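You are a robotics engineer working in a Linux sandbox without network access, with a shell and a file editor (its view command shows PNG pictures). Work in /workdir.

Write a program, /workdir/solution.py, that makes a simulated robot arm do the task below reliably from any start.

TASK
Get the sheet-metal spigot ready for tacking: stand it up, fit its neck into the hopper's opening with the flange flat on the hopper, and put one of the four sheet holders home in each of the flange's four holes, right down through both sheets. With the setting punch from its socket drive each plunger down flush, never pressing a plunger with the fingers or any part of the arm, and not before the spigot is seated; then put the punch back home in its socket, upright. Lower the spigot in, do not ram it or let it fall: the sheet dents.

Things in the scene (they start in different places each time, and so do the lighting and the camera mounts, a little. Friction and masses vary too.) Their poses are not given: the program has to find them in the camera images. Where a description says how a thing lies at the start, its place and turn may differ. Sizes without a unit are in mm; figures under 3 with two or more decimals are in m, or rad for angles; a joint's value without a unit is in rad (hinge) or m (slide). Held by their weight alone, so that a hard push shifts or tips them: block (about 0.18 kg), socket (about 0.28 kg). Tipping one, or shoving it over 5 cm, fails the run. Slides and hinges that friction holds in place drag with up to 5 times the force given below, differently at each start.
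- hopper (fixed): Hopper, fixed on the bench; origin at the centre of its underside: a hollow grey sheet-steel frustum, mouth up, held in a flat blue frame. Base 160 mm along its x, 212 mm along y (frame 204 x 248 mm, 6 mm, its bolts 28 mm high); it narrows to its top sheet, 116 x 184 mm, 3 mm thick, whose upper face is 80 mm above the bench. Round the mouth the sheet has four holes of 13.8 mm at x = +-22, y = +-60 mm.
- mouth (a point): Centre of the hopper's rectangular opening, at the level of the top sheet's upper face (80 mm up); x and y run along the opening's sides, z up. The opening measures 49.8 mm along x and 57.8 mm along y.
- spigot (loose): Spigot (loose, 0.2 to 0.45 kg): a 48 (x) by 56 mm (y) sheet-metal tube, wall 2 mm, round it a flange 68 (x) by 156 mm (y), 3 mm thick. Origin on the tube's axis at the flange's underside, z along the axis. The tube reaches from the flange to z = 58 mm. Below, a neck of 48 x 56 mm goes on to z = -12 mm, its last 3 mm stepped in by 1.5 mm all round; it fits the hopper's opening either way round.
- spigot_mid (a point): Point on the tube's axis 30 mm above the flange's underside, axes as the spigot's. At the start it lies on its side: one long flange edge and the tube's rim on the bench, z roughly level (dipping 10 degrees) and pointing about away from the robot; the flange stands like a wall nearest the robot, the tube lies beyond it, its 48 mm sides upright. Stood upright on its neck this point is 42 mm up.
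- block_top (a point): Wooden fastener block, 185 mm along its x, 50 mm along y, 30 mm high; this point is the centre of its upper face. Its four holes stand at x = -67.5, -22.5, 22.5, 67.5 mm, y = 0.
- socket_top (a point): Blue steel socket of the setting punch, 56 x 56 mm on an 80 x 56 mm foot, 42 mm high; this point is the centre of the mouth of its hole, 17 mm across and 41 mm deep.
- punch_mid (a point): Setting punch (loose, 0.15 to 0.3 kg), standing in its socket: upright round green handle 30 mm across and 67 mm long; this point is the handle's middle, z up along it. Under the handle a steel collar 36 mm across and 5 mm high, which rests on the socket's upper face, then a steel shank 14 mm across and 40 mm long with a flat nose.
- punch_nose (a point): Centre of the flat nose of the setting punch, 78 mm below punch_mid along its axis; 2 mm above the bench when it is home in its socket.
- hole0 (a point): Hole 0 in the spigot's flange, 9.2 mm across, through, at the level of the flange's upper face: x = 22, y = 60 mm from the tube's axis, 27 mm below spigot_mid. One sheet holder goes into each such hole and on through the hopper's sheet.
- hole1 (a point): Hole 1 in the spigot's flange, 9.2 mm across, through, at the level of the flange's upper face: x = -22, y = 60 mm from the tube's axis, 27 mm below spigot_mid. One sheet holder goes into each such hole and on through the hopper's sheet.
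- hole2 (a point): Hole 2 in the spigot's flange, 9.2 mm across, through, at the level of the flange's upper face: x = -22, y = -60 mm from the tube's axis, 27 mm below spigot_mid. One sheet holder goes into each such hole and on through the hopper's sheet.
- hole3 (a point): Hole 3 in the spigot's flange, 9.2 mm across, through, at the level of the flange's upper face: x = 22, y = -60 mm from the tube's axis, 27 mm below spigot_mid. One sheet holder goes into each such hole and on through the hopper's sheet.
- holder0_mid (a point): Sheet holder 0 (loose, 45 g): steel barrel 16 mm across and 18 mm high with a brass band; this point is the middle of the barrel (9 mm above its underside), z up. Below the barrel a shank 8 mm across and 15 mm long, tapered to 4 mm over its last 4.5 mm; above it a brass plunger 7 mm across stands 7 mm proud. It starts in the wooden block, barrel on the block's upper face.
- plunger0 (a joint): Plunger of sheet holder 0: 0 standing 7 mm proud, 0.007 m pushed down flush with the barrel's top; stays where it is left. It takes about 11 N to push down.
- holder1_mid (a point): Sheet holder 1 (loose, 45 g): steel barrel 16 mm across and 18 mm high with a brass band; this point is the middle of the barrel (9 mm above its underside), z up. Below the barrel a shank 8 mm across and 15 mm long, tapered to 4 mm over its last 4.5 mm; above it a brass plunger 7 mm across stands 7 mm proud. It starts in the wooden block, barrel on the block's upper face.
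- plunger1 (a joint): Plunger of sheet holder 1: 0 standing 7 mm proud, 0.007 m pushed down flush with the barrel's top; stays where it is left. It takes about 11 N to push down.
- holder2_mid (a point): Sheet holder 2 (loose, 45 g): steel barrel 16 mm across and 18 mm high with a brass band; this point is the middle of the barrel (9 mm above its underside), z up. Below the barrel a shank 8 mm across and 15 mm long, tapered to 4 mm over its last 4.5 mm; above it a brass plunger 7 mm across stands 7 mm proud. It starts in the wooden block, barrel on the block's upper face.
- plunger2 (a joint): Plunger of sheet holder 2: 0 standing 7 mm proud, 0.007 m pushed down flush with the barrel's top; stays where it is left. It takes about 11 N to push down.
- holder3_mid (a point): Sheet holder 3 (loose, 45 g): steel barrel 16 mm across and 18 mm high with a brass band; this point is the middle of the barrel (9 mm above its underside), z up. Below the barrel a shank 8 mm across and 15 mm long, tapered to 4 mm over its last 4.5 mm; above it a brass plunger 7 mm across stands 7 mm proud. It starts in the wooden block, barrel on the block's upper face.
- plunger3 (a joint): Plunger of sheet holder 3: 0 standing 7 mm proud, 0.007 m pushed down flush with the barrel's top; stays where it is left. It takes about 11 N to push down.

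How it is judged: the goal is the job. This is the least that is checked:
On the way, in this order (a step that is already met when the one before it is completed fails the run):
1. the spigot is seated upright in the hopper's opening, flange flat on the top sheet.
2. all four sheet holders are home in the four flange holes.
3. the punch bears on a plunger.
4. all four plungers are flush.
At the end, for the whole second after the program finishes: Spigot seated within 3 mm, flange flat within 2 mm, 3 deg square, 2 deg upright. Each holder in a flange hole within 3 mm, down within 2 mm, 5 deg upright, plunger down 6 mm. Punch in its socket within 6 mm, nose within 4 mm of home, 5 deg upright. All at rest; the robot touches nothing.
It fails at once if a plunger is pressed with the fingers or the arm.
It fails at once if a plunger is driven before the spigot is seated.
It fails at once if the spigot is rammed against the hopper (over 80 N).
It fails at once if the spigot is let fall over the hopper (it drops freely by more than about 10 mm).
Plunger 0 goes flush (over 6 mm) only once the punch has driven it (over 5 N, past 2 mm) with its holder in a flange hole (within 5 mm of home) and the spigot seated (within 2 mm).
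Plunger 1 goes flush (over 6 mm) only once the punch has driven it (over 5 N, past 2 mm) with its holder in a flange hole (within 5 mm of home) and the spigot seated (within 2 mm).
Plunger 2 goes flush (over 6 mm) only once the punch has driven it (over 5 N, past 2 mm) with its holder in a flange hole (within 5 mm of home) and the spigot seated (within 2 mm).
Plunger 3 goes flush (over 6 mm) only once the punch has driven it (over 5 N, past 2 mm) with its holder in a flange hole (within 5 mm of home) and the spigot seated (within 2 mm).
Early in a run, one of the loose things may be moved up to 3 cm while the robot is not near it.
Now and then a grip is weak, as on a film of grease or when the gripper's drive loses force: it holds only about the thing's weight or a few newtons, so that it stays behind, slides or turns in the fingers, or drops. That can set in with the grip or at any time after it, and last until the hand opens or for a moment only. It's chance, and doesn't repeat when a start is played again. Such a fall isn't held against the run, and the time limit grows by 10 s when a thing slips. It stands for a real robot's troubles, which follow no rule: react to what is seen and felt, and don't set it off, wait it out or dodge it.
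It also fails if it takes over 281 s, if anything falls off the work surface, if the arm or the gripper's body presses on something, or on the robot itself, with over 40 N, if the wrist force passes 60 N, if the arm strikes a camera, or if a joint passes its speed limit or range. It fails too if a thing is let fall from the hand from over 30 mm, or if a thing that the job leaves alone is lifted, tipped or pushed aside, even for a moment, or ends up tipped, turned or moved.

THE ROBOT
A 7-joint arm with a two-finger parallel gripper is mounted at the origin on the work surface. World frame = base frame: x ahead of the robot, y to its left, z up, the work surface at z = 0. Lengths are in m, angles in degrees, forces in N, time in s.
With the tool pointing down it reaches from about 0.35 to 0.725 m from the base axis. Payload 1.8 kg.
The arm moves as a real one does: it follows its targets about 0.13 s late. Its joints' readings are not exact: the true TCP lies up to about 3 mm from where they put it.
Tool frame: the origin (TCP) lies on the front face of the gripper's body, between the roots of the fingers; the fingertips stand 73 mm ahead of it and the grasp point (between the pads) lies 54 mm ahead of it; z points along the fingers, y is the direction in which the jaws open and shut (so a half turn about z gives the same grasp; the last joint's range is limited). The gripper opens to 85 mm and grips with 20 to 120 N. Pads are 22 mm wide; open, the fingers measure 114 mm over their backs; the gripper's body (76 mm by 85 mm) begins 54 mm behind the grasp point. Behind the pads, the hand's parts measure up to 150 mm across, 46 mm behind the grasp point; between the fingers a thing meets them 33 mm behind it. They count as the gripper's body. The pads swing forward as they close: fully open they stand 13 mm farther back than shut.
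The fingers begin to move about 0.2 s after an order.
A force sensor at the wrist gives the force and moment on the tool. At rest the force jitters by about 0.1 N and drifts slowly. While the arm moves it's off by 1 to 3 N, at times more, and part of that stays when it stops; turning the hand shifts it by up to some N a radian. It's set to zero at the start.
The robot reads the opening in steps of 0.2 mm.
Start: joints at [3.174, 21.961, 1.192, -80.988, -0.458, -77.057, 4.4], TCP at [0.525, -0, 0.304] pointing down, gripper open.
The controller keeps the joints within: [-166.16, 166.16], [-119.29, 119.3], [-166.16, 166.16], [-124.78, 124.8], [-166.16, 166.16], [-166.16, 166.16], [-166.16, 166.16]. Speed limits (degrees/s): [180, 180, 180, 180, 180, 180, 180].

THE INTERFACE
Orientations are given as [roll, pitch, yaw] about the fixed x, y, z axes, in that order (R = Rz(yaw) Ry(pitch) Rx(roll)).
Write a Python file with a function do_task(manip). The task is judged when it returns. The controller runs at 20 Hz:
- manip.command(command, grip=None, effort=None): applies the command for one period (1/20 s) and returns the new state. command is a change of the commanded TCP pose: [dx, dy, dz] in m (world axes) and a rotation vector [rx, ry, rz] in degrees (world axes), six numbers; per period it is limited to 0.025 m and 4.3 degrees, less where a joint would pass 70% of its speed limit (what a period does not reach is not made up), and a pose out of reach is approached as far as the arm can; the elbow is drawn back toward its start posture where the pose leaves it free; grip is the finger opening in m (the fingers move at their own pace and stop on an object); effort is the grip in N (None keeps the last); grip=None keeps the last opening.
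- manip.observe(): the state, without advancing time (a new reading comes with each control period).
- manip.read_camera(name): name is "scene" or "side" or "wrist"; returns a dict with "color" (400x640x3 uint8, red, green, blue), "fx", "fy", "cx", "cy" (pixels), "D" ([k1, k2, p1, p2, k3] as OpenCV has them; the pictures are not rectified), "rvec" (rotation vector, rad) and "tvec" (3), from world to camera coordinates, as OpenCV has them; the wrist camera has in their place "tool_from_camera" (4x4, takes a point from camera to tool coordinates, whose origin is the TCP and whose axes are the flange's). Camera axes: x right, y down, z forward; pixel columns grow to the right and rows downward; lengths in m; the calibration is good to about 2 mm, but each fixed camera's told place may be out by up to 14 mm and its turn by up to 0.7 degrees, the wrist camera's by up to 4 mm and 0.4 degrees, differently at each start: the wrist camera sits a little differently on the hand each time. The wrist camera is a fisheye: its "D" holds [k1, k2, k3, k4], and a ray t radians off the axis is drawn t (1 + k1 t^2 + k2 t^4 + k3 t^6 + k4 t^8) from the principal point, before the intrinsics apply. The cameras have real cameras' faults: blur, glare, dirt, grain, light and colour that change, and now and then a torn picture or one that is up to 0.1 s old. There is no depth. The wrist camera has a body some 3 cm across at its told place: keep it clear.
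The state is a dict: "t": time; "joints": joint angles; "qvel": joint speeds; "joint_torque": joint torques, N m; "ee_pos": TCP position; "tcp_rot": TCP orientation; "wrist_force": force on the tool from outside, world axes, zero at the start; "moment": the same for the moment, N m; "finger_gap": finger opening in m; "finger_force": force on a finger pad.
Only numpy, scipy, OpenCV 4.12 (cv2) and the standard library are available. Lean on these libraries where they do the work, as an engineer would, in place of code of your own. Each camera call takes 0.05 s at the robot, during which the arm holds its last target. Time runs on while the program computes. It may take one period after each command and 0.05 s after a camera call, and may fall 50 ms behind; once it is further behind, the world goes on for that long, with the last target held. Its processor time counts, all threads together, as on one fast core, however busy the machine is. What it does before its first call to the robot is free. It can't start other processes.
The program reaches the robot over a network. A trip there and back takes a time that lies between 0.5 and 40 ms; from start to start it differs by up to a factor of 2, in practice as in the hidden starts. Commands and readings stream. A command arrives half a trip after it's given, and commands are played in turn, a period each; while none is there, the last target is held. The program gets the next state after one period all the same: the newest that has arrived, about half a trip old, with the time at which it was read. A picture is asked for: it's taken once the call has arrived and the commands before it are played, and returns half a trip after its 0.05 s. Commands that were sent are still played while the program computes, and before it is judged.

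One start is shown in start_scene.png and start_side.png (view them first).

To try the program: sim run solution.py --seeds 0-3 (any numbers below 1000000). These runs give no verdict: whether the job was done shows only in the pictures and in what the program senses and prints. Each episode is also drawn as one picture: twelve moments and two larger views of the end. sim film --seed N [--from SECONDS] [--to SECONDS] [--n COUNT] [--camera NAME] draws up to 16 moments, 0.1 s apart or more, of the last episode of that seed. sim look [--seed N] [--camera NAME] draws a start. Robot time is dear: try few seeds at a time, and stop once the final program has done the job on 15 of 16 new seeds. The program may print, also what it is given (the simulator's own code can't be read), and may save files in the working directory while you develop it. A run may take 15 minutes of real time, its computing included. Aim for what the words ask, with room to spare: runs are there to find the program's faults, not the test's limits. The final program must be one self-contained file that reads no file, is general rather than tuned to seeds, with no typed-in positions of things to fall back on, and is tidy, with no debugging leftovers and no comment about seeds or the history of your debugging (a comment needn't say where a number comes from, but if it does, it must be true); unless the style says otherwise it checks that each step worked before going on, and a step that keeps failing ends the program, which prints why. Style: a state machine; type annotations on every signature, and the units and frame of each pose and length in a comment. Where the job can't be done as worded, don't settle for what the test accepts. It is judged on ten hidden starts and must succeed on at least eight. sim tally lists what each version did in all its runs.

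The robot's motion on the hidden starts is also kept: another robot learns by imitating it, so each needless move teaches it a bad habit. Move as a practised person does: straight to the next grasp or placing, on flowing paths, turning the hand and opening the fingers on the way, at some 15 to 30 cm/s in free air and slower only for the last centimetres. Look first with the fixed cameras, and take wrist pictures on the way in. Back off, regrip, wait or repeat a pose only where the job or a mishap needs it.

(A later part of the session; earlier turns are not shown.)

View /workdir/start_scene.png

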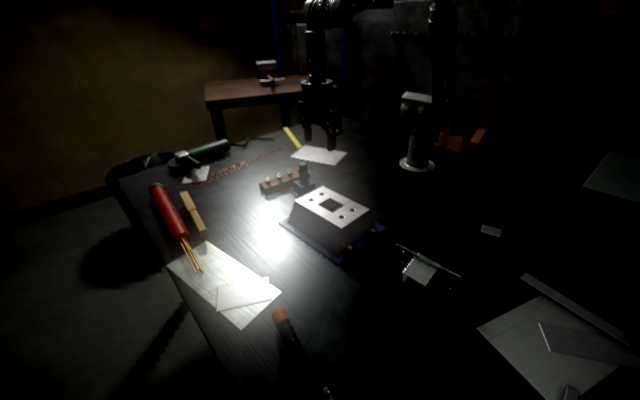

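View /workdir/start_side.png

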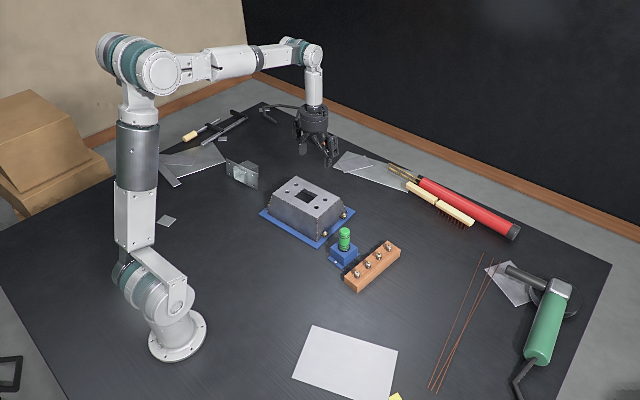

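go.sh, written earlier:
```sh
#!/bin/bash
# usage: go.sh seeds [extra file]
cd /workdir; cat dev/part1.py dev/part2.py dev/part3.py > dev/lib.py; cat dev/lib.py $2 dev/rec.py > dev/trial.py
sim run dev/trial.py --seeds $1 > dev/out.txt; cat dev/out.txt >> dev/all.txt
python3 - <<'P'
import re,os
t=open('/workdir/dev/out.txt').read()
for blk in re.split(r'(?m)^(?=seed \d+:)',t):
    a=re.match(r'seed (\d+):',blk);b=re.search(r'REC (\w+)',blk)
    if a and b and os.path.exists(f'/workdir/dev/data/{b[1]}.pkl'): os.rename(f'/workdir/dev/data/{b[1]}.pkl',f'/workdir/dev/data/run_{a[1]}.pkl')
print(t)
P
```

```bash
cd /workdir/dev && wc -l part*.py && cat part1.py
```

```bash
cd /workdir/dev && cat part2.py; cat go.sh rec.py ed.py show.py pick.py tr.py
```

```bash
cd /workdir/dev && head -c 28000 part3.py
```

```bash
cd /workdir/dev && tail -c +28001 part3.py
```

```text
  629 part1.py
  349 part2.py
  787 part3.py
 1765 total
from __future__ import annotations

from collections import Counter, deque
from dataclasses import dataclass
from enum import Enum, auto
from operator import attrgetter
from typing import Any, Callable, Iterable, Iterator, Optional, Sequence

import cv2
import numpy as np
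from scipy.integrate import cumulative_trapezoid
from scipy.spatial.transform import Rotation

cv2.setNumThreads(1)

Array = np.ndarray
MM = 1e-3
DEG = np.pi / 180
UP = np.array([0.0, 0.0, 1.0])


# ---------------------------------------------------------------- poses

def pose(position: Sequence[float] = (0, 0, 0), rotation: Optional[Array] = None) -> Array:
    """4x4 pose from a position (m) and a rotation matrix."""
    result = np.eye(4)
    result[:3, 3] = position
    if rotation is not None:
        result[:3, :3] = rotation
    return result


def turn(vector: Sequence[float]) -> Array:
    """Rotation matrix of a rotation vector (rad)."""
    return cv2.Rodrigues(np.asarray(vector, float))[0]


def turn_vector(rotation: Array) -> Array:
    """Rotation vector (rad) of a rotation matrix."""
    return Rotation.from_matrix(rotation).as_rotvec()


def about_y(angle: float) -> Array:
    """Rotation by an angle (rad) about y."""
    return turn((0, angle, 0))


def about_z(angle: float) -> Array:
    """Rotation by an angle (rad) about z."""
    return turn((0, 0, angle))


def apply(frame: Array, points: Array) -> Array:
    """Takes points (m) from a frame's own coordinates to those its pose is given in."""
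    return np.asarray(points) @ frame[:3, :3].T + frame[:3, 3]


def shifted(frame: Array, offset: Sequence[float]) -> Array:
    """The pose moved by an offset (m, in the axes the pose is given in)."""
    return pose(frame[:3, 3] + offset, frame[:3, :3])


def heading(frame: Array) -> float:
    """Yaw (rad) of a pose, read from its y axis so that a pitch does not change it."""
    return float(np.arctan2(-frame[0, 1], frame[1, 1]))


def wrap(angle: float, period: float = 2 * np.pi) -> float:
    """The angle (rad) brought to within half a period of zero."""
    return (angle + period / 2) % period - period / 2


def norm(vector: Array) -> float:
    return float(np.linalg.norm(vector))


# ---------------------------------------------------------------- shapes of the things

class Shape:
    """Edges, convex solids and coloured spots of a thing, in its own frame.

    The building methods take mm, as the drawings do; everything is stored in m.
    """

    def __init__(self, spacing: float, enough: int = 30, colour: Optional[str] = None, signed: bool = False) -> None:
        self.spacing = spacing                       # mm between edge samples
        self.enough = enough                         # samples that have to show for a fit to count in full
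        self.colour = colour                         # if given, the edges are those of this colour alone
        self.signed = signed                         # whether an edge's direction tells which side is the lighter
        self.points = np.zeros((0, 3))
        self.tangents = np.zeros((0, 3))
        self.solids: list[Array] = []                # rows [normal, offset]: inside where n.p < offset
        self.hulls: list[Array] = []                 # corners of each solid
        self.rods: list[Array] = []                  # [x, y, radius, z0, z1], outlined anew for each view
        self.paint: list[tuple[str, Array, float]] = []   # colour, points, weight

    def _add(self, points: Array, tangents: Array) -> None:
        self.points = np.vstack([self.points, points * MM])
        self.tangents = np.vstack([self.tangents, np.broadcast_to(tangents, points.shape)])

    def line(self, a: Sequence[float], b: Sequence[float], sparse: float = 1.0) -> None:
        span = np.subtract(b, a)
        count = max(1, round(norm(span) / (self.spacing * sparse)))
        self._add(a + np.outer((np.arange(count) + 0.5) / count, span), span / norm(span))

    def rectangle(self, dx: float, dy: float, z: float, sparse: float = 1.0) -> None:
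        corners = corners_of(dx, dy, z)
        for a, b in zip(corners, np.roll(corners, 1, axis=0)):
            self.line(a, b, sparse)

    def circle(self, x: float, y: float, z: float, across: float, count: int = 12, sense: int = 1) -> None:
        angle = (np.arange(count) + 0.5) * 2 * np.pi / count
        c, s = np.cos(angle), np.sin(angle)
        self._add(np.c_[x + across / 2 * c, y + across / 2 * s, 0 * c + z], sense * np.c_[-s, c, 0 * c])

    def solid(self, low: Array, high: Array) -> None:
        """A convex solid between two level polygons (anticlockwise, mm) that hides what is behind it."""
        normals = np.cross(np.roll(low, -1, axis=0) - low, high - low)
        normals = np.vstack([normals / np.linalg.norm(normals, axis=1, keepdims=True), -UP, UP])
        offsets = (normals * np.vstack([low, low[:1], high[:1]])).sum(axis=1)
        self.solids.append(np.c_[normals, (offsets - 0.15) * MM])
        self.hulls.append(np.vstack([low, high]) * MM)

    def box(self, dx: float, dy: float, z0: float, z1: float, sparse: float = 1.0) -> None:
        low, high = corners_of(dx, dy, z0), corners_of(dx, dy, z1)
        self.solid(low, high)
        self.rectangle(dx, dy, z0, sparse)
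        self.rectangle(dx, dy, z1, sparse)
        if z1 - z0 > 8:
            for a, b in zip(low, high):
                self.line(a, b, sparse)

    def rod(self, x: float, y: float, across: float, z0: float, z1: float) -> None:
        angle = np.arange(12) * np.pi / 6
        ring = np.c_[x + across / 2 * np.cos(angle), y + across / 2 * np.sin(angle), 0 * angle]
        self.solid(ring + z0 * UP, ring + z1 * UP)
        self.rods.append(np.array([x, y, across / 2, z0, z1]) * MM)

    def spots(self, colour: str, points: Sequence[Sequence[float]], weight: float) -> None:
        self.paint.append((colour, np.array(points, float) * MM, weight))

    def hides(self, eye: Array, points: Array) -> Array:
        """Which points the solids hide from the eye (both in m, own frame)."""
        hidden = np.zeros(len(points), bool)
        for solid in self.solids:
            rate = (eye - points) @ solid[:, :3].T
            rate[np.abs(rate) < 1e-12] = 1e-12
            share = (solid[:, 3] - points @ solid[:, :3].T) / rate
            enter = np.where(rate < 0, share, 0.0).max(axis=1)
            leave = np.where(rate > 0, share, 1.0).min(axis=1)
            hidden |= enter < leave
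        return hidden

    def outline(self, eye: Array) -> tuple[Array, Array]:
        """Points (m) and tangents of the edges that show from the eye (m), all in the own frame."""
        points, tangents = [self.points], [self.tangents]
        for x, y, radius, z0, z1 in self.rods:
            away = eye[:2] - (x, y)
            if norm(away) > 1.2 * radius:
                count = max(2, round((z1 - z0) / (self.spacing * MM)))
                z = z0 + (z1 - z0) * (np.arange(count) + 0.5) / count
                for side in (-1, 1):
                    angle = np.arctan2(away[1], away[0]) + side * np.arccos(radius / norm(away))
                    points.append(np.c_[0 * z + x + radius * np.cos(angle), 0 * z + y + radius * np.sin(angle), z])
                    tangents.append(np.tile(UP, (count, 1)))
        points, tangents = np.vstack(points), np.vstack(tangents)
        sight = eye - points
        end_on = np.abs((sight * tangents).sum(axis=1)) > 0.97 * np.linalg.norm(sight, axis=1)
        shows = ~(self.hides(eye, points) | end_on)
        return points[shows], tangents[shows]


def corners_of(dx: float, dy: float, z: float) -> Array:
    """Corners, anticlockwise, of a level rectangle centred on the z axis (unit as given)."""
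    return np.array([[dx, dy, 2 * z], [-dx, dy, 2 * z], [-dx, -dy, 2 * z], [dx, -dy, 2 * z]]) / 2


def ring_of(dx: float, dy: float, z: float, count: int) -> Array:
    """Points spread along a level rectangle centred on the z axis (unit as given)."""
    corners = corners_of(dx, dy, z)
    return np.vstack([np.linspace(a, b, count, endpoint=False)
                      for a, b in zip(corners, np.roll(corners, 1, axis=0))])


FLANGE_HOLES = np.array([[22, 60, 3], [-22, 60, 3], [-22, -60, 3], [22, -60, 3]]) * MM   # spigot frame
BLOCK_HOLES = np.array([[x, 0, 0] for x in (-67.5, -22.5, 22.5, 67.5)]) * MM             # block frame


def add_hopper(shape: Shape) -> None:
    """Adds the outside of the hopper, its mouth at the origin."""
    shape.solid(corners_of(160, 212, -80), corners_of(116, 184, 0))
    shape.rectangle(116, 184, 0, 7.5 / shape.spacing)
    shape.solid(corners_of(204, 248, -80), corners_of(204, 248, -74))
    shape.rectangle(204, 248, -75, 12.5 / shape.spacing)


def hopper_shape() -> Shape:
    """Origin at the mouth."""
    shape = Shape(5, 40)
    add_hopper(shape)
    shape.rectangle(49.8, 57.8, 0, 0.7)
    for x, y, _ in FLANGE_HOLES / MM:
        shape.circle(x, y, 0, 13.8)
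    shape.spots("blue", ring_of(184, 232, -74, 6), 1.5)
    shape.spots("blue", np.vstack([ring_of(80, 140, 0, 2), ring_of(250, 294, -80, 4)]), -1.0)
    return shape


def spigot_shape(seated: bool) -> Shape:
    """Origin on the axis at the flange's underside. Seated, it has the hopper with it, which shows in any glare."""
    shape = Shape(4, 60 if seated else 110)
    shape.box(68, 156, 0, 3, 1.5)
    shape.box(48, 56, 3, 58)
    shape.rectangle(44, 52, 58, 1.5)
    for x, y, z in FLANGE_HOLES / MM:
        shape.circle(x, y, z, 9.2, 16)
    if seated:
        add_hopper(shape)
    else:
        shape.box(48, 56, -10, 0, 1.5)
    return shape


def add_holder(shape: Shape, x: float, y: float, z: float) -> None:
    """Adds a sheet holder with its barrel's underside at x, y, z (mm), its shank left out."""
    shape.rod(x, y, 16, z, z + 18)
    shape.circle(x, y, z, 16, 16)
    shape.circle(x, y, z + 18, 16, 16)
    shape.rod(x, y, 7, z + 18, z + 25)
    shape.circle(x, y, z + 25, 7, 8)


def standing_holder_shape() -> Shape:
    """A holder in a hole. Origin on the axis at the barrel's underside."""
    shape = Shape(2)
    add_holder(shape, 0, 0, 0)
    shape.spots("brass", ring_of(9, 9, 18, 2), -1.0)
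    return shape


def holder_shape() -> Shape:
    """A whole holder; its colours are those seen along its x. Origin on the axis at the barrel's underside."""
    shape = Shape(2)
    add_holder(shape, 0, 0, 0)
    shape.rod(0, 0, 8, -14, 0)
    shape.circle(0, 0, 13, 16, 16)
    shape.spots("brass", [(-7, -4, 15), (-8, 0, 15), (-7, 4, 15), (0, 0, 22), (0, 0, 23.5), (-3, 0, 22.5)], 1.0)
    shape.spots("brass", [(-7, y, z) for y in (-4, 4) for z in (3, 8)] + [(0, -8, 24), (0, 8, 24), (0, 0, 30)], -1.0)
    return shape


def block_shape(filled: Sequence[int]) -> Shape:
    """Origin at the centre of the upper face; holders stand in the holes named."""
    shape = Shape(5)
    shape.box(185, 50, -30, 0)
    for index in filled:
        add_holder(shape, *(BLOCK_HOLES[index] / MM))
    shape.spots("brass", [(x, y, 0) for x in (-84, -45, 0, 45, 84) for y in (-17, 17)], 1.0)
    shape.spots("brass", ring_of(250, 120, -15, 4), -1.0)
    return shape


def add_punch(shape: Shape, z: float) -> None:
    """Adds the punch's handle and collar, for a nose at the height z (mm)."""
    shape.rod(0, 0, 29.6, z + 45, z + 108.5)
    shape.circle(0, 0, z + 108.5, 29.6, 24)
    shape.circle(0, 0, z + 45, 29.6, 24)
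    shape.rod(0, 0, 35.6, z + 40, z + 45)
    shape.circle(0, 0, z + 40, 35.6, 24)
    shape.spots("green", [(0, 0, z + h) for h in (65, 80, 95, 108)], 1.0)


def punch_shape() -> Shape:
    """Origin at the nose."""
    shape = Shape(3)
    add_punch(shape, 0)
    shape.rod(0, 0, 14, 0, 40)
    shape.circle(0, 0, 0, 14, 16)
    shape.spots("green", [(0, -26, 80), (0, 26, 80), (0, 0, 25), (0, 0, 128)], -1.0)
    return shape


def rings_shape() -> Shape:
    """The lower end of the punch's handle and the four dark rings round it. Origin at the nose."""
    shape = Shape(3, 60, signed=True)
    shape.rod(0, 0, 29.4, 45, 109)
    shape.rods.clear()
    shape.circle(0, 0, 45, 29.6, 36)
    for z in (53, 61, 93, 101):
        shape.circle(0, 0, z - 1.5, 29.6, 28, -1)
        shape.circle(0, 0, z + 1.5, 29.6, 28)
    return shape


def brass_shape() -> Shape:
    """The brass of a holder alone: plunger and band. Origin at the barrel's underside."""
    shape = Shape(1.2, colour="brass")
    shape.rod(0, 0, 7, 18, 25)
    shape.circle(0, 0, 25, 7, 16)
    shape.circle(0, 0, 18, 7, 16)
    shape.rod(0, 0, 16, 0, 17.5)
    shape.rods.pop()
    shape.circle(0, 0, 17, 16, 20)
    shape.circle(0, 0, 13, 16, 20)
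    shape.spots("brass", [(0, 0, 20), (0, 0, 24), (2, 0, 22), (-2, 0, 22), (0, 2, 22), (0, -2, 22)], 1.0)
    return shape


def socket_shape(with_punch: bool) -> Shape:
    """Origin at the mouth of the hole. The foot is left out, so that a quarter turn changes nothing."""
    shape = Shape(3)
    shape.solid(corners_of(56, 56, -42), corners_of(56, 56, 0))
    shape.rectangle(56, 56, 0)
    shape.rectangle(56, 56, -42, 2)
    for corner in corners_of(56, 56, 0):
        shape.line(corner, corner - 36 * UP, 1.5)
    shape.spots("blue", ring_of(44, 44, -8, 2), 0.7)
    if with_punch:
        add_punch(shape, -40)
        shape.spots("green", ring_of(80, 80, 50, 2), -1.0)
    else:
        shape.circle(0, 0, 0, 17, 24)
    return shape


def pad_setback(gap: float) -> float:
    """How far (m) the pads stand behind their shut position at an opening (m)."""
    return 13 * MM * (max(gap, 0.0) / 0.085) ** 2.5


def hand_shape(gap: float) -> Shape:
    """The fingers at an opening (m). Origin at the grasp point, tool axes."""
    shape = Shape(5)
    half, back = gap / MM / 2, pad_setback(gap) / MM
    # each part: two sections across the tool's z, as (width along x, inner y, outer y, z)
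    parts = (((23, half - 0.3, half + 7.5, -20), (23, half - 0.3, half + 7.5, 19.5)),
             ((16, half + 6, half + 15, -20), (16, half + 6, half + 14, 4)),
             ((36, half * 0.4 + 3, half * 0.6 + 52, -50), (26, half + 1, half + 34, -19)))
    for side in (-1, 1):
        for sections in parts:
            shape.solid(*(corners_of(width, outer - inner, z - back) + (0, side * (inner + outer) / 2, 0)
                          for width, inner, outer, z in sections))
    return shape


# ---------------------------------------------------------------- pictures

Placed = tuple[Shape, Array]     # a shape and its pose in the world


class View:
    """A rectified picture and the camera it was taken with."""

    def __init__(self, image: Array, valid: Array, matrix: Array, camera: Array) -> None:
        self.image = cv2.GaussianBlur(image.astype(np.float32), (0, 0), 0.7)
        self.valid = valid                  # pixels that hold picture
        self.matrix = matrix                # pinhole intrinsics, px
        self.camera = camera                # camera in the world, m
        self.blockers: list[Placed] = []    # what is known to stand in the way
< truncated lines 364-365 >
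...tr, Array] = {}
        self._filtered: dict[str, View] = {}

    def projection(self) -> Array:
        """3x4 matrix from world points (m) to homogeneous pixels."""
        return self.matrix @ np.linalg.inv(self.camera)[:3]

    def pixels(self, points: Array) -> Array:
        """Pixels of world points (m)."""
        projection = self.projection()
        image = points @ projection[:, :3].T + projection[:, 3]
        return image[..., :2] / np.maximum(image[..., 2:], 1e-3)

    def shows(self, points: Array) -> Array:
        """Which world points (m) lie in the picture, clear of the blockers."""
        column, row = np.rint(self.pixels(points)).T
        height, width = self.valid.shape
        shows = self.valid[np.clip(row, 0, height - 1).astype(int), np.clip(column, 0, width - 1).astype(int)]
        for shape, frame in self.blockers:
            inverse = np.linalg.inv(frame)
            shows &= ~shape.hides(apply(inverse, self.camera[:3, 3]), apply(inverse, points))
        return shows

    def outline(self, shape: Shape, frame: Array, clip: bool = True) -> tuple[Array, Array]:
        """Edge points (m, the shape's frame) of a shape at a world pose, and their normals in the picture."""
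        points, tangents = shape.outline(apply(np.linalg.inv(frame), self.camera[:3, 3]))
        if clip:
            shows = self.shows(apply(frame, points))
            points, tangents = points[shows], tangents[shows]
        along = self.pixels(apply(frame, points + tangents * MM)) - self.pixels(apply(frame, points))
        along /= np.linalg.norm(along, axis=1, keepdims=True) + 1e-9
        # Edges that fall on one another in the picture count once.
        cells = np.c_[np.floor(self.pixels(apply(frame, points)) / 2.5), np.rint(np.abs(along[:, :1]))] @ (1, 1e4, 1e8)
        single = np.sort(np.unique(cells, return_index=True)[1])
        return points[single], np.c_[-along[single, 1], along[single, 0]]

    def edges(self) -> Array:
        """Thin edges as two channels: strength (0 to 1) times cosine and sine of twice the normal's angle."""
        if self._edges is None:
            smooth = cv2.GaussianBlur(self.image, (0, 0), 0.7)
            dx, dy = cv2.Sobel(smooth, cv2.CV_32F, 1, 0), cv2.Sobel(smooth, cv2.CV_32F, 0, 1)
            mean = np.full((1, 3), 1 / 3, np.float32)
            xx, yy, xy = (cv2.transform(product, mean) for product in (dx * dx, dy * dy, dx * dy))
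            size = cv2.sqrt(xx + yy)
            thin = cv2.Canny((8 * dx).astype(np.int16), (8 * dy).astype(np.int16), 8, 8, L2gradient=True) > 0
            floor = 3.5 * float(np.median(size[::4, ::4][self.valid[::4, ::4]])) + 2
            weight = (thin & self.valid) / (size * size + floor * floor)
            self._edges = cv2.merge([(xx - yy) * weight, 2 * xy * weight]).astype(np.float32)
        return self._edges

    def excess(self, colour: str) -> Array:
        """By how many grey levels each pixel leans toward a colour, the light's tint taken out."""
        sample = self.image[::6, ::6][self.valid[::6, ::6]] + 4
        tint = np.median(sample / sample.mean(axis=1, keepdims=True), axis=0)
        red, green, blue = (channel / float(part) for channel, part in zip(cv2.split(self.image), tint))
        if colour == "blue":
            return np.minimum(blue - red, 3 * (blue - green))
        if colour == "green":
            return 1.5 * (green - np.maximum(red, blue))
        return np.minimum(red - blue, 4 * (green - blue))       # brass, and wood with it

    def colour(self, colour: str) -> Array:
        """How much (0 to 1) each pixel has of a colour."""
        if colour not in self._colours:
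            level = cv2.transform(self.image, np.full((1, 3), 1 / 3, np.float32)) + 12
            share = cv2.GaussianBlur(self.excess(colour), (0, 0), 1.0) / cv2.GaussianBlur(level, (0, 0), 1.0)
            self._colours[colour] = np.clip((share - 0.08) / 0.25, 0, 1) * self.valid
        return self._colours[colour]

    def only(self, colour: Optional[str]) -> View:
        """The view with nothing in it but the outlines of one colour; for None, the view itself."""
        if colour is None:
            return self
        if colour not in self._filtered:
            layer = np.maximum(self.excess(colour), 0)
            self._filtered[colour] = View(cv2.merge([layer] * 3), self.valid, self.matrix, self.camera)
        return self._filtered[colour]


class Lens:
    """Rectifies one camera's pictures."""

    def __init__(self, shot: dict[str, Any]) -> None:
        told = np.array([[shot["fx"], 0, shot["cx"]], [0, shot["fy"], shot["cy"]], [0, 0, 1.0]])
        distortion = np.asarray(shot["D"], float)
        height, width = shot["color"].shape[:2]
        self.matrix = told.copy()
        if "tool_from_camera" in shot:
            size = (int(1.25 * width), int(1.25 * height))
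            self.matrix[:2, 2] = np.array(size) / 2
            self.maps = cv2.fisheye.initUndistortRectifyMap(told, distortion, np.eye(3), self.matrix, size, cv2.CV_32FC1)
        else:
            self.maps = cv2.initUndistortRectifyMap(told, distortion, None, told, (width, height), cv2.CV_32FC1)
        inside = cv2.remap(np.ones((height, width), np.uint8), *self.maps, cv2.INTER_NEAREST)
        self.valid = cv2.erode(inside, np.ones((7, 7), np.uint8), borderValue=0) > 0

    def view(self, image: Array, camera: Array) -> View:
        """The view of a raw picture taken from a camera pose (world, m)."""
        flat = cv2.remap(image, *self.maps, cv2.INTER_LINEAR, borderMode=cv2.BORDER_REPLICATE)
        return View(flat, self.valid, self.matrix, camera)


# ---------------------------------------------------------------- finding and fitting shapes

@dataclass
class Fit:
    frame: Array        # pose of the shape in the world, m
    match: float        # share of its edge samples that lie on an edge in the picture; less if few of them show
    paint: float        # how well its colours agree, about 0 to 1
    count: int = 0

    @property
    def merit(self) -> float:
        return self.match + 0.3 * self.paint


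def gather(view: View, layer: Array, points: Array, places: Array) -> Array:
    """Values of an image layer at world points (m) moved by each of the places (m): places x points."""
    projection = view.projection()
    a = (points @ projection[:, :3].T + projection[:, 3]).astype(np.float32)
    b = (places @ projection[:, :3].T).astype(np.float32)
    depth = 1 / np.maximum(b[:, 2:3] + a[:, 2], 1e-3)
    return cv2.remap(layer, (b[:, 0:1] + a[:, 0]) * depth, (b[:, 1:2] + a[:, 1]) * depth, cv2.INTER_NEAREST)


def paint_score(view: View, shape: Shape, frame: Array, places: Array) -> Array:
    """How well a shape's colours agree with the picture when its pose is moved by each place (m, world)."""
    score = np.zeros(len(places))
    for colour, points, weight in shape.paint:
        score += weight * gather(view, view.colour(colour), apply(frame, points), places).mean(axis=1)
    return score


def search(view: View, shape: Shape, frames: Sequence[Array], places: Array, step: float,
           count: int, edges: bool = True) -> list[Array]:
    """The best few distinct world poses among all the frames, each moved by all the places (m, a step in m apart)."""
    scores = np.array([0.5 * paint_score(view, shape, frame, places) for frame in frames])
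    if edges:
        distance = norm(places.mean(axis=0) + frames[0][:3, 3] - view.camera[:3, 3])
        blur = max(1.0, 0.55 * step * view.matrix[0, 0] / distance)
        layer = cv2.GaussianBlur(view.only(shape.colour).edges(), (0, 0), blur) * (2.5 * blur)
        # The outline is worked out once for each tile of places from which the shape looks much the same.
        tile_size = (0.6 if view.blockers else 0.3) * distance
        tiles = np.unique(np.floor((places - places.min(axis=0)) / tile_size) @ (1, 100, 0), return_inverse=True)[1]
        for tile in range(tiles.max() + 1):
            members = np.flatnonzero(tiles == tile)
            middle = places[members].mean(axis=0)
            for row, frame in enumerate(frames):
                points, normals = view.outline(shape, shifted(frame, middle), clip=tiles.max() == 0)
                if len(points) == 0:
                    continue
                keep = np.linspace(0, len(points) - 1, min(len(points), 110)).astype(int)
                x, y = normals[keep].T
                wanted = np.c_[x * x - y * y, 2 * x * y].astype(np.float32).ravel()
                found = gather(view, layer, apply(frame, points[keep]), places[members])
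                scores[row, members] += found.reshape(len(members), -1) @ wanted / max(len(keep), min(110, shape.enough))
    best = []
    for _ in range(count):
        row, column = np.unravel_index(scores.argmax(), scores.shape)
        best.append(shifted(frames[row], places[column]))
        alike = [np.sum(frame[:3, :3] * frames[row][:3, :3]) > 2.85 for frame in frames]
        scores[np.ix_(alike, np.linalg.norm(places - places[column], axis=1) < 3.1 * step)] = -np.inf
    return best


def edge_candidates(view: View, pixels: Array, normals: Array, reach: int, signed: bool) -> tuple[Array, Array]:
    """Offsets (px) and strengths (0 to 1) of the picture's edges along the normal at each pixel."""
    across = np.arange(-reach - 2, reach + 3, dtype=np.float32)
    tangents = np.c_[normals[:, 1], -normals[:, 0]]
    profile = 0
    for along in (-1.5, 0.0, 1.5):
        grid = ((pixels + along * tangents)[:, None] + across[:, None] * normals[:, None]).astype(np.float32)
        profile = profile + cv2.remap(view.image, grid, None, cv2.INTER_LINEAR, borderMode=cv2.BORDER_REPLICATE) / 3
    rise = profile[:, 2:] - profile[:, :-2]
    slope = np.linalg.norm(np.maximum(rise, 0) if signed else rise, axis=2)
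    left, centre, right = slope[:, :-2], slope[:, 1:-1], slope[:, 2:]
    peak = (centre > left) & (centre >= right)
    offsets = across[2:-2] + np.where(peak, 0.5 * (left - right) / np.minimum(left - 2 * centre + right, -1e-6), 0)
    floor = 3 * np.percentile(slope, 25) + 2
    strengths = peak * centre ** 2 / (centre ** 2 + floor ** 2) * np.sqrt(centre / (slope.max(axis=1, keepdims=True) + 1e-6))
    return offsets, strengths


def refine(view: View, shape: Shape, start: Array, freedom: Array, blurs: Sequence[float] = (3.5, 2.0, 1.0),
           pivot: Optional[Array] = None) -> Fit:
    """Pulls a shape's edges onto the picture's, from a starting pose (world, m).

    The freedom says how far the pose may be expected to move along (m) and about (rad) the axes of the pivot,
    a world pose that defaults to the world's axes at the shape's origin. The blurs are the tolerances (px) of
    the successive passes.
    """
    pivot = pose(start[:3, 3]) if pivot is None else pivot
    relative = np.linalg.inv(pivot) @ start

    def moved(change: Array) -> Array:
        return pivot @ pose(change[:3], turn(change[3:])) @ relative

    change = np.zeros(6)
    for blur in blurs:
        frame = moved(change)
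        points, normals = view.outline(shape, frame)
        if len(points) < 8:
            return Fit(start, 0.0, 0.0)
        pixels = view.pixels(apply(frame, points))
        offsets, strengths = edge_candidates(view.only(shape.colour), pixels, normals, int(2.5 * blur) + 3, shape.signed)
        jacobian = np.array([((view.pixels(apply(moved(change + 1e-5 * unit), points)) - pixels) * normals).sum(axis=1)
                             for unit in np.eye(6)]).T / 1e-5
        step = np.zeros(6)
        for _ in range(8):
            misses = offsets - (jacobian @ step)[:, None]
            pulls = strengths * np.exp(-0.5 * (misses / blur) ** 2)
            pulls /= pulls.sum(axis=1, keepdims=True) + 0.15
            weighted = jacobian.T / (2 * blur) ** 2
            step = np.linalg.solve(weighted * pulls.sum(axis=1) @ jacobian + np.diag(freedom ** -2.0),
                                   weighted @ (pulls * offsets).sum(axis=1) - change / freedom ** 2)
        change += step
    frame = moved(change)
    misses = offsets - (jacobian @ step)[:, None]
    match = float((strengths * np.exp(-0.5 * (misses / 1.2) ** 2)).max(axis=1).sum() / max(len(points), shape.enough))
    return Fit(frame, match, float(paint_score(view, shape, frame, np.zeros((1, 3)))[0]), len(points))


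def disc(centre: Array, radius: float, step: float) -> Array:
    """A level grid of places (m, world) within a radius (m) of a centre."""
    line = step * np.arange(-int(radius / step), int(radius / step) + 1)
    grid = np.stack(np.meshgrid(line, line, [0.0]), axis=-1).reshape(-1, 3)
    return centre + grid[np.linalg.norm(grid, axis=1) <= radius]


def yawed(frame: Array, yaws: Array) -> list[Array]:
    """A pose turned about the z axis it is given in, by each of some angles (rad)."""
    return [pose(rotation=about_z(yaw)) @ frame for yaw in yaws]


def best_of(fits: Iterable[Fit]) -> Fit:
    return max(fits, key=attrgetter("merit"))


def freedom_of(shift: Sequence[float], twist: Sequence[float]) -> Array:
    """Expected changes of a pose, from mm along and degrees about three axes, in m and rad."""
    return np.r_[np.array(shift) * MM, np.array(twist) * DEG]


ON_BENCH_FAR = freedom_of((10, 10, 0.5), (0.1, 0.1, 8))     # fixed cameras: the height is taken as known
ON_BENCH = freedom_of((10, 10, 5), (0.3, 0.3, 8))           # wrist camera: its own height is uncertain


def locate(view: View, shape: Shape, guess: Array, radius: float, swing: float, freedom: Array = ON_BENCH) -> Fit:
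    """Finds a shape within a radius (m) and a swing about the vertical (rad) of a guessed pose (world)."""
    pixel = norm(guess[:3, 3] - view.camera[:3, 3]) / view.matrix[0, 0]      # m per px
    step = max(1.5 * pixel, 3 * MM)
    yaws = np.linspace(-swing, swing, 1 + 2 * int(np.ceil(swing / (3 * DEG))))
    starts = search(view, shape, yawed(pose(rotation=guess[:3, :3]), yaws), disc(guess[:3, 3], radius, step), step, 2)
    blurs = (6.0, 3.5, 2.0, 1.0) if step > 3 * pixel else (1.5, 1.0)
    return best_of(refine(view, shape, start, freedom, blurs=blurs) for start in starts + [guess])


def within_reach(height: float, step: float) -> Array:
    """A grid of places (m, world) at a height over the part of the bench that the arm reaches."""
    places = disc(height * UP, 0.76, step)
    return places[(np.hypot(places[:, 0], places[:, 1]) > 0.33) & (places[:, 0] > 0.15)]


def find_by_colour(view: View, shape: Shape, height: float, period: float, step: float) -> Fit:
    """Finds a coloured thing anywhere in reach; its origin is at a height (m) and its yaw repeats after a period (rad)."""
    frames = yawed(pose(), np.arange(-period / 2, period / 2, 10 * DEG))
    starts = search(view, shape, frames, within_reach(height, step), step, 2, edges=False)
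    swing = 45 * DEG if period < np.pi else 12 * DEG
    return best_of(locate(view, shape, start, 25 * MM, swing, ON_BENCH_FAR) for start in starts)
```

```text


# ---------------------------------------------------------------- room to move in

DOWN = np.diag([1.0, -1.0, -1.0])               # the tool pointing down, its x along the world's
TCP_TO_GRASP = pose((0, 0, 54 * MM))
SHOULDER = np.array([0, 0, 0.2136])             # m, world
WRIST_TO_GRASP = 0.2904                         # m
FOLDED, STRETCHED = 0.40, 0.787                 # m from shoulder to wrist, between which the elbow moves freely
WIDE_OPEN = 0.085                               # m
PERIOD = 0.05                                   # s
CRUISE = 0.29                                   # m/s in free air
ACCELERATION = 0.9                              # m/s^2
PATH_METRIC = np.array([1, 1, 1, 0.22, 0.22, 0.22])     # m of path for each m and rad of coordinates()


def hand_pose(position: Sequence[float], yaw: float, pitch: float = 0.0) -> Array:
    """Pose of the grasp point (m, world); a positive pitch (rad) points the fingers back along the yaw (rad)."""
    return pose(position, about_z(yaw) @ about_y(pitch) @ DOWN)


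def coordinates(hand: Array) -> Array:
    """Position (m, world) and yaw, pitch, roll (rad); the yaw is counted the way the last joint can turn."""
    yaw, pitch, roll = Rotation.from_matrix(hand[:3, :3] @ DOWN).as_euler("ZYX")
    azimuth = np.arctan2(hand[1, 3], hand[0, 3])
    return np.r_[hand[:3, 3], azimuth + wrap(yaw - azimuth), pitch, roll]


def from_coordinates(values: Array) -> Array:
    """The inverse of coordinates()."""
    return pose(values[:3], Rotation.from_euler("ZYX", values[3:]).as_matrix() @ DOWN)


def backed(hand: Array, distance: float) -> Array:
    """The hand's pose drawn back along the fingers by a distance (m)."""
    return hand @ pose((0, 0, -distance))


def wrist_offset(hand: Array) -> Array:
    """From the shoulder to the wrist's centre (m, world axes) at a hand pose."""
    return backed(hand, WRIST_TO_GRASP)[:3, 3] - SHOULDER


def stretch(hand: Array) -> float:
    """Distance (m) from the shoulder to the wrist's centre at a hand pose."""
    return norm(wrist_offset(hand))


def cloud_of(shape: Shape) -> Array:
    """Points (m, own frame) spread over the edges of a shape's solids."""
    points = []
    for hull in shape.hulls:
        low, high = np.split(hull, 2)
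        for a, b in ((low, high), (low, np.roll(low, 1, axis=0)), (high, np.roll(high, 1, axis=0))):
            points.append(np.linspace(a, b, 2 + int(np.abs(a - b).max() / (14 * MM))).reshape(-1, 3))
    return np.vstack(points)


def hand_cloud(gap: float) -> Array:
    """Points (m, grasp frame) on the fingers at an opening (m), the gripper's body and the wrist camera."""
    body = np.vstack([ring_of(76, 85, -54, 6), ring_of(90, 90, -130, 6),
                      ring_of(34, 34, -106, 3) + (73, -21, 0), ring_of(34, 34, -140, 3) + (73, -21, 0)])
    return np.vstack([cloud_of(hand_shape(gap)), body * MM])


class Relief:
    """Height map of the things on the bench, each grown sideways by a margin."""

    CELL = 3 * MM
    CORNER = np.array([0.0, -0.9])      # m, world
    SIZE = (600, 350)                   # cells along y and x

    def __init__(self, things: Sequence[Placed], margin: float = 6 * MM) -> None:
        self.heights = np.zeros(self.SIZE, np.float32)
        for hull in sorted((apply(frame, hull) for shape, frame in things for hull in shape.hulls),
                           key=lambda hull: hull[:, 2].max()):
            cells = np.rint((hull[:, :2] - self.CORNER) / self.CELL).astype(np.int32)
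            cv2.fillConvexPoly(self.heights, cv2.convexHull(cells), float(hull[:, 2].max()))
        width = 1 + 2 * round(margin / self.CELL)
        self.heights = cv2.dilate(self.heights, cv2.getStructuringElement(cv2.MORPH_ELLIPSE, (width, width)))

    def below(self, points: Array) -> Array:
        """Height (m) of what lies at the places of world points (m)."""
        column, row = np.rint((points[:, :2] - self.CORNER) / self.CELL).astype(int).T
        return self.heights[np.clip(row, 0, self.SIZE[0] - 1), np.clip(column, 0, self.SIZE[1] - 1)]

    def clearance(self, cloud: Array, frame: Array) -> float:
        """Least height (m) of a cloud of points (m, own frame) at a world pose over what lies below it."""
        points = apply(frame, cloud)
        return float((points[:, 2] - self.below(points)).min())


def line_path(start: Array, end: Array, speed: float) -> Array:
    """Straight path between two hand poses: rows of coordinates() and the speed (m/s)."""
    return np.c_[np.linspace(coordinates(start), coordinates(end), 20), np.full(20, speed)]


def eased(times: Array, duration: float, ramp: float) -> Array:
    """Progress (0 to 1) of a move of a duration (s) whose speed rises and falls along half a cosine (s)."""
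    speeds = 1 - np.cos(np.pi * np.clip(np.minimum(times, duration - times) / min(ramp, duration / 2), 0, 1))
    return cumulative_trapezoid(speeds, initial=0) / np.trapezoid(speeds)


def arc_path(start: Array, end: Array, relief: Relief, cloud: Array, leave: Array, enter: Array,
             yaw_share: float = 1.0) -> Array:
    """A smooth arc between two hand poses, as low as lets a cloud of points (m, grasp frame) clear the relief:
    rows of coordinates() and the speed (m/s).

    It sets out along `leave` and comes in against `enter` (unit vectors, world; zero for no wish). The yaw is
    turned within the first `yaw_share` of the time. Sideways motion starts and ends gently, or the arm would sway.
    """
    a, b = coordinates(start), coordinates(end)
    length = norm((b - a) * PATH_METRIC * (1, 1, 1, 1 / yaw_share, 1, 1))
    ramp = float(np.clip(np.sqrt(length / 0.25), 0.25, 0.85))
    duration = ramp + max(ramp, length / CRUISE)
    u = np.linspace(0, 1, 61)
    path = a + np.outer(eased(u * duration, duration, ramp), b - a)
    path[:, 3] = a[3] + (b - a)[3] * eased(u * duration, yaw_share * duration, ramp)
    path[:, 2] = a[2] + (b - a)[2] * u * u * (3 - 2 * u)
    bumps = np.array([3 * u * (1 - u) ** 2, 3 * u * u * (1 - u)])
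    path[:, :3] += 0.035 * duration * bumps.T @ np.array([leave, enter])
    checked = slice(8, -8, 2)
    room = np.array([relief.clearance(cloud, from_coordinates(row)) for row in path[checked]])
    wanted = 16 * MM * np.minimum(1, 3 * np.minimum(u, 1 - u))[checked]
    raises = np.stack(np.meshgrid(*[np.arange(0, 0.3, 0.005)] * 2), axis=-1).reshape(-1, 2)
    lack = np.maximum(wanted - room - raises @ bumps[:, checked], 0).max(axis=1)
    path[:, 2] += raises[np.argmin(20 * lack + np.linalg.norm(raises, axis=1))] @ bumps
    # Where the arc would straighten the elbow it is drawn in toward the base.
    wrists = np.array([wrist_offset(from_coordinates(row)) for row in path])
    longest = max(STRETCHED, stretch(start), stretch(end))
    radii = np.hypot(wrists[:, 0], wrists[:, 1])
    excess = np.maximum(radii - np.sqrt(np.maximum(longest ** 2 - wrists[:, 2] ** 2, 0)), 0)
    path[:, :2] -= wrists[:, :2] * (excess / radii)[:, None]
    speeds = np.linalg.norm(np.gradient(path * PATH_METRIC, u * duration, axis=0), axis=1)
    return np.c_[path, np.clip(speeds, 0.04, 1.03 * CRUISE)]


# ---------------------------------------------------------------- the arm

class Mishap(Exception):
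    """A step did not work; the state machine decides what to do about it."""


class Dropped(Mishap):
    """The fingers no longer hold anything."""


def beyond(values: Array, band: float) -> Array:
    """What is left of each value outside a dead band about zero."""
    return values - np.clip(values, -band, band)


class Arm:
    """Drives the grasp point along paths and takes pictures. Poses are in the world frame, in m."""

    def __init__(self, manip: Any) -> None:
        self.manip = manip
        self.state = manip.observe()
        self.goal = hand_pose((0.525, 0, 0.25), 0)          # the robot's own start pose
        self.trail = deque([self.goal] * 6, maxlen=6)       # the goals of the last periods
        self.velocity = np.zeros(3)                         # m/s, measured
        self.speed = 0.0                                    # m/s at the end of the last path
        self.grip: tuple[float, float] = (WIDE_OPEN, 40.0)  # opening (m) and effort (N) ordered
        self.held_gap: Optional[float] = None               # m, while something is held
        self.force_limit = 25.0                             # N at the wrist
        self.fell_behind = False                            # whether a move has lost part of its commands
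        self.lenses: dict[str, Lens] = {}
        self.camera_shift = np.zeros(3)                     # m, tool frame: correction of the wrist camera's place

    @property
    def hand(self) -> Array:
        """Measured pose of the grasp point."""
        rotation = Rotation.from_euler("xyz", self.state["tcp_rot"], degrees=True).as_matrix()
        return pose(self.state["ee_pos"], rotation) @ TCP_TO_GRASP

    @property
    def force(self) -> Array:
        """Force on the tool (N, world axes)."""
        return np.array(self.state["wrist_force"])

    @property
    def gap(self) -> float:
        """Finger opening (m)."""
        return float(self.state["finger_gap"])

    def step(self, goal: Array, catch_up: bool = False) -> None:
        """One period toward a goal.

        The controller drops what it cannot reach in a period; `catch_up` wins that back, in free air only.
        """
        old, new = backed(self.goal, TCP_TO_GRASP[2, 3]), backed(goal, TCP_TO_GRASP[2, 3])
        shift, twist = new[:3, 3] - old[:3, 3], turn_vector(new[:3, :3] @ old[:3, :3].T)
        if catch_up:
            expected, hand = self.trail[-3], self.hand
            offset, skew = expected[:3, 3] - hand[:3, 3], turn_vector(expected[:3, :3] @ hand[:3, :3].T)
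            moved = norm(goal[:3, 3] - self.trail[0][:3, 3])
            turned = norm(turn_vector(goal[:3, :3] @ self.trail[0][:3, :3].T))
            offset = beyond(offset, 10 * MM + 0.25 * moved + 0.03 * turned)
            skew = beyond(skew, 2 * DEG + 0.25 * turned)
            shift, twist = shift + 0.1 * offset, twist + 0.1 * skew
            self.fell_behind |= bool(offset.any() or skew.any())
        force = norm(self.force)
        self._send(shift, twist)
        self.goal = goal
        self.trail.append(goal)
        if norm(self.force) > max(self.force_limit, force + 0.5):
            raise Mishap("the hand is pressing too hard on something")
        if self.held_gap is not None and self.gap < 0.25 * self.held_gap:
            self.held_gap = None
            raise Dropped("it slipped out of the fingers")

    def _send(self, shift: Array, twist: Array) -> None:
        """Changes the commanded TCP pose by a shift (m) and a rotation vector (rad), world axes."""
        before, time = self.hand, self.state["t"]
        self.state = self.manip.command(np.r_[shift, twist / DEG].tolist(), grip=self.grip[0], effort=self.grip[1])
        self.velocity = (self.hand - before)[:3, 3] / max(self.state["t"] - time, PERIOD)

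    def follow(self, *paths: Array, end_speed: float = 0.0, midway: Optional[Callable[[float], None]] = None) -> None:
        """Runs along paths (rows of coordinates() and speed) as one movement that ends at a speed (m/s).

        `midway` is told in each period how far (m) the hand has come.
        """
        path, scale = np.vstack(paths), np.r_[PATH_METRIC, 0]
        run = np.r_[0, np.cumsum(np.linalg.norm(np.diff(path * scale, axis=0), axis=1))]
        if run[-1] < 0.05 * MM:
            return
        even = np.linspace(0, run[-1], max(5, int(run[-1] / (2 * MM))))
        path = np.column_stack([np.interp(even, run, column) for column in path.T])
        bend = np.linalg.norm(np.gradient(np.gradient(path * scale, even, axis=0), even, axis=0), axis=1)
        limit = np.minimum(path[:, 6] ** 2, 1.2 * ACCELERATION / (bend + 1e-6))
        limit[0], limit[-1] = min(limit[0], self.speed ** 2), min(limit[-1], end_speed ** 2)
        pace = np.sqrt((limit + 2 * ACCELERATION * np.abs(even[:, None] - even)).min(axis=1))
        times = np.r_[0, np.cumsum(2 * np.diff(even) / (pace[1:] + pace[:-1]))]
        strides = np.diff(np.interp(np.linspace(0, times[-1], 1 + int(np.ceil(times[-1] / PERIOD))), times, even))
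        strides = np.convolve(np.r_[[pace[0] * PERIOD] * 2, strides, [pace[-1] * PERIOD] * 2], np.ones(3), "valid")
        self.speed, rest = 0.0, self.force
        for share in np.cumsum(strides) / strides.sum():
            if midway:
                midway(share * run[-1])
            row = np.array([np.interp(share * run[-1], even, column) for column in path.T[:6]])
            self.step(from_coordinates(row), share > 0.3)
            if share < 0.4:
                rest = self.force
            if norm(self.force) > norm(rest) + 12:
                raise Mishap("the hand ran into something")
        self.speed = float(pace[-1])

    def move(self, goal: Array, speed: float = CRUISE, end_speed: float = 0.0) -> None:
        """Straight to a pose; speeds in m/s."""
        self.follow(line_path(self.goal, goal, speed), end_speed=end_speed)

    def brake(self) -> None:
        """Brings an interrupted movement to a smooth stop, without going any lower."""
        stride = coordinates(self.trail[-1]) - coordinates(self.trail[-2])
        stride[2] = max(stride[2], 0.0)
        for share in (0.8, 0.6, 0.4, 0.2):
            self.step(from_coordinates(coordinates(self.goal) + share * stride))
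        self.speed = 0.0

    def sideways_error(self) -> float:
        """How far (m) the hand is beside its goal, or is about to swing."""
        return float(np.hypot(norm((self.goal - self.hand)[:2, 3]), 0.07 * norm(self.velocity[:2])))

    def settle(self, tolerance: float) -> None:
        """Gives the hand a moment to come within a tolerance (m, sideways) of its goal."""
        for _ in range(30):
            if self.sideways_error() < tolerance and abs((self.goal - self.hand)[2, 3]) < 6 * MM:
                return
            self.speed = 0.0
            self.step(self.goal)

    def make_up(self) -> None:
        """In free air, after a move that the controller could not follow: commands anew what is still missing."""
        self.settle(1 * MM)
        old, new = backed(self.hand, TCP_TO_GRASP[2, 3]), backed(self.goal, TCP_TO_GRASP[2, 3])
        if norm((self.goal - self.hand)[:3, 3]) > 2.5 * MM:
            self._send((new - old)[:3, 3], turn_vector(new[:3, :3] @ old[:3, :3].T))
            self.settle(1 * MM)
        self.fell_behind = False

    def lower(self, touch: float, floor: float, force: float, speed: float, aim: float) -> bool:
        """Goes straight down (m/s) until a force (N) is felt; False if the hand gets to the floor instead.

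        Touch and floor are heights (m) of the grasp point. Just above the touch height the hand makes sure
        that it is within `aim` (m) of its line; below it, it gives way to side forces.
        """
        rest, aimed = self.force, False
        self.speed = 0.0
        while self.hand[2, 3] > floor and self.goal[2, 3] > floor - 12 * MM:
            if not aimed and self.goal[2, 3] < touch + 1.5 * MM:
                aimed = True
                self.settle(aim)
            if self.hand[2, 3] > touch + 2 * MM:
                rest += 0.3 * (self.force - rest)
            felt = self.force - rest
            if felt[2] > force:
                return True
            give = 0.05 * MM * beyond(felt[:2], 1.5) * (self.hand[2, 3] < touch)
            self.step(shifted(self.goal, (*give, -speed * PERIOD * (1.0 if felt[2] < 2 else 0.5))))
        return False

    def close(self, width: float, effort: float) -> None:
        """Grips (N) a thing of a width (m) and checks that it is there."""
        self.grip, self.speed = (0.0, effort), 0.0
        for index in range(30):
            before = self.gap
            self.step(self.goal)
            if index > 4 and abs(self.gap - before) < 0.3 * MM and (self.state["finger_force"] > 8 or index > 14):
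                break
        if not -5 * MM < self.gap - width < 2.5 * MM:
            raise Mishap(f"the fingers closed to {self.gap / MM:.0f} mm instead of {width / MM:.0f} mm")
        self.held_gap = self.gap

    def open(self, gap: float, wait_for: float = 0.0) -> None:
        """Opens the fingers to a gap (m) and stays until they are at least `wait_for` (m) apart."""
        self.grip, self.held_gap = (gap, self.grip[1]), None
        for _ in range(25):
            if self.gap >= wait_for:
                break
            self.speed = 0.0
            self.step(self.goal)

    def _shoot(self, name: str) -> dict[str, Any]:
        shot = self.manip.read_camera(name)
        self.state = self.manip.observe()
        self.trail.extend([self.goal] * 2)
        if name not in self.lenses:
            self.lenses[name] = Lens(shot)
        return shot

    def fixed_view(self, name: str) -> View:
        """A picture from one of the fixed cameras."""
        shot = self._shoot(name)
        return self.lenses[name].view(shot["color"], np.linalg.inv(pose(shot["tvec"], turn(shot["rvec"]))))

    def wrist_view(self, sway: float = 0.015) -> View:
        """A picture taken at no more than a sideways speed (m/s); its first blocker is the hand itself."""
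        for _ in range(12):     # a picture may be 0.1 s old, so it is not taken while the hand sways
            if norm(self.velocity[:2]) < sway:
                break
            self.speed = 0.0
            self.step(self.goal)
        before = self.hand
        shot = self._shoot("wrist")
        hand = from_coordinates((coordinates(before) + coordinates(self.hand)) / 2)
        mount = shifted(np.array(shot["tool_from_camera"]), self.camera_shift)
        view = self.lenses["wrist"].view(shot["color"], backed(hand, TCP_TO_GRASP[2, 3]) @ mount)
        view.blockers.append((hand_shape(self.gap), hand))
        return view
#!/bin/bash
# usage: go.sh seeds [extra file]
cd /workdir; cat dev/part1.py dev/part2.py dev/part3.py > dev/lib.py; cat dev/lib.py $2 dev/rec.py > dev/trial.py
sim run dev/trial.py --seeds $1 > dev/out.txt; cat dev/out.txt >> dev/all.txt
python3 - <<'P'
import re,os
t=open('/workdir/dev/out.txt').read()
for blk in re.split(r'(?m)^(?=seed \d+:)',t):
    a=re.match(r'seed (\d+):',blk);b=re.search(r'REC (\w+)',blk)
    if a and b and os.path.exists(f'/workdir/dev/data/{b[1]}.pkl'): os.rename(f'/workdir/dev/data/{b[1]}.pkl',f'/workdir/dev/data/run_{a[1]}.pkl')
print(t)
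P

# ======== development recorder
import pickle as _pk, hashlib as _hl, traceback as _tb, time as _tm
np.set_printoptions(suppress=True, precision=2, linewidth=160)
_REC={'log':[],'shots':[],'fits':[]}
class _Proxy:
    def __init__(s,m): s.m=m
    def observe(s): return s.m.observe()
    def command(s,c,grip=None,effort=None):
        st=s.m.command(c,grip=grip,effort=effort); _REC['log'].append((c,grip,st)); return st
    def read_camera(s,n):
        t=s.m.observe(); d=s.m.read_camera(n); _REC['shots'].append((n,d,t,s.m.observe())); return d
_refine,_locate,_depth=refine,locate,[0]
def _sh(s): return dict(s.__dict__)
def _note(view,shape,start,fit): _REC['fits'].append((len(_REC['shots'])-1,view.camera,[(_sh(a),b) for a,b in view.blockers],_sh(shape),start,fit.frame,fit.match))
def refine(view,shape,start,*a,**k):
    f=_refine(view,shape,start,*a,**k)
    if not _depth[0]: _note(view,shape,start,f)
    return f
def locate(view,shape,start,*a,**k):
    _depth[0]+=1; f=_locate(view,shape,start,*a,**k); _depth[0]-=1
    _note(view,shape,start,f); return f
_step=Arm.step; _REC['goals']=[]
def _st(self,goal,*a,**k):
    _REC['goals'].append(goal); _step(self,goal,*a,**k)
Arm.step=_st
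_do=do_task
def do_task(m):
    try: _do(_Proxy(m))
    except BaseException: print(_tb.format_exc())
    name='r%d'%(_tm.time_ns()%10**9) if 0 else 'r'+_hl.md5(_REC['shots'][0][1]['color'].tobytes()).hexdigest()[:6]
    print('REC',name); _pk.dump(_REC,open(f'/workdir/dev/data/{name}.pkl','wb'))
class Ed:
    def __init__(s,p): s.p='/workdir/dev/'+p; s.s=open(s.p).read()
    def rep(s,a,b):
        assert a in s.s,a
        s.s=s.s.replace(a,b)
    def between(s,a,b,new):
        i=s.s.index(a);j=s.s.index(b,i) if b else len(s.s); s.s=s.s[:i]+new+s.s[j:]
    def __enter__(s): return s
    def __exit__(s,t,*a):
        if t is None: open(s.p,'w').write(s.s)
import sys,pickle; sys.path.insert(0,'/workdir/dev')
from lib import *; from viz import *
def mk(d):
    s=Shape(1); s.__dict__.update(d); return s
def tool(s): return pose(s['ee_pos'],Rotation.from_euler('xyz',s['tcp_rot'],degrees=True).as_matrix())
def load(seed): return pickle.load(open(f'/workdir/dev/data/run_{seed}.pkl','rb'))
def view_of(o,i,cam=None):
    n,d,s0,s=o['shots'][i]
    if cam is None: cam=tool(s)@d['tool_from_camera'] if n=='wrist' else np.linalg.inv(pose(d['tvec'],turn(d['rvec'])))
    return Lens(d).view(d['color'],cam)
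if __name__=='__main__':
    o=load(sys.argv[1]); t0=float(sys.argv[2]) if len(sys.argv)>2 else 0; t1=float(sys.argv[3]) if len(sys.argv)>3 else 999
    I=[]
    for i,(n,d,s0,s) in enumerate(o['shots']):
        if not t0<=s['t']<=t1 or (n!='wrist' and t0==0): continue
        F=[f for f in o['fits'] if f[0]==i]
        v=view_of(o,i,F[0][1] if F else None)
        if F: v.blockers=[(mk(a),b) for a,b in F[0][2]]
        im=draw(v,[(mk(f[3]),f[5]) for f in F],1,gamma=.8)
        im=im[30:470,120:720].copy() if n=='wrist' else cv2.resize(im,(600,440))
        cv2.putText(im,'%d t%.1f '%(i,s['t'])+' '.join('%.2f'%f[6] for f in F[:6]),(5,20),0,.6,(0,255,0),2);I.append(im)
    cols=4 if len(I)>9 else 3
    sheet(I,cols)
from show import *
# args: seed:time ... ; shows the picture nearest each time with its fits, zoomed
I=[];C={}
for a in sys.argv[1:]:
    sd,t=a.split(':');o=C.setdefault(sd,None) or load(sd);C[sd]=o
    i=int(np.argmin([abs(s[3]['t']-float(t))+(s[0]!='wrist') for s in o['shots']]))
    F=[f for f in o['fits'] if f[0]==i];v=view_of(o,i,F[0][1] if F else None)
    if F: v.blockers=[(mk(a),b) for a,b in F[0][2]]
    F2=F[:1]+([max(F[1:],key=lambda f:f[6])] if len(F)>1 else [])+(F[-1:] if len(F)>2 else [])
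    im=draw(v,[(mk(f[3]),f[5]) for f in F2],1.5,gamma=.8)[150:700,330:950].copy()
    cv2.putText(im,'s%s #%d t%.1f '%(sd,i,o['shots'][i][3]['t'])+' '.join('%.2f'%f[6] for f in F2),(5,20),0,.6,(0,255,0),2);I.append(im)
sheet(I,3)
from show import *
np.set_printoptions(suppress=True,precision=1,linewidth=200)
o=load(sys.argv[1]);t0,t1=float(sys.argv[2]),float(sys.argv[3]);k=int(sys.argv[4]) if len(sys.argv)>4 else 1
for (c,g,s),G in list(zip(o['log'],o['goals']))[::k]:
    if t0<=s['t']<=t1:
        H=tool(s)@TCP_TO_GRASP
        print('%.2f'%s['t'],H[:3,3]/MM,(H-G)[:3,3]/MM,coordinates(H)[3:]/DEG,s['joints'].round(),s['wrist_force'],'gap %.1f ff %.0f'%(s['finger_gap']/MM,s['finger_force']))
```

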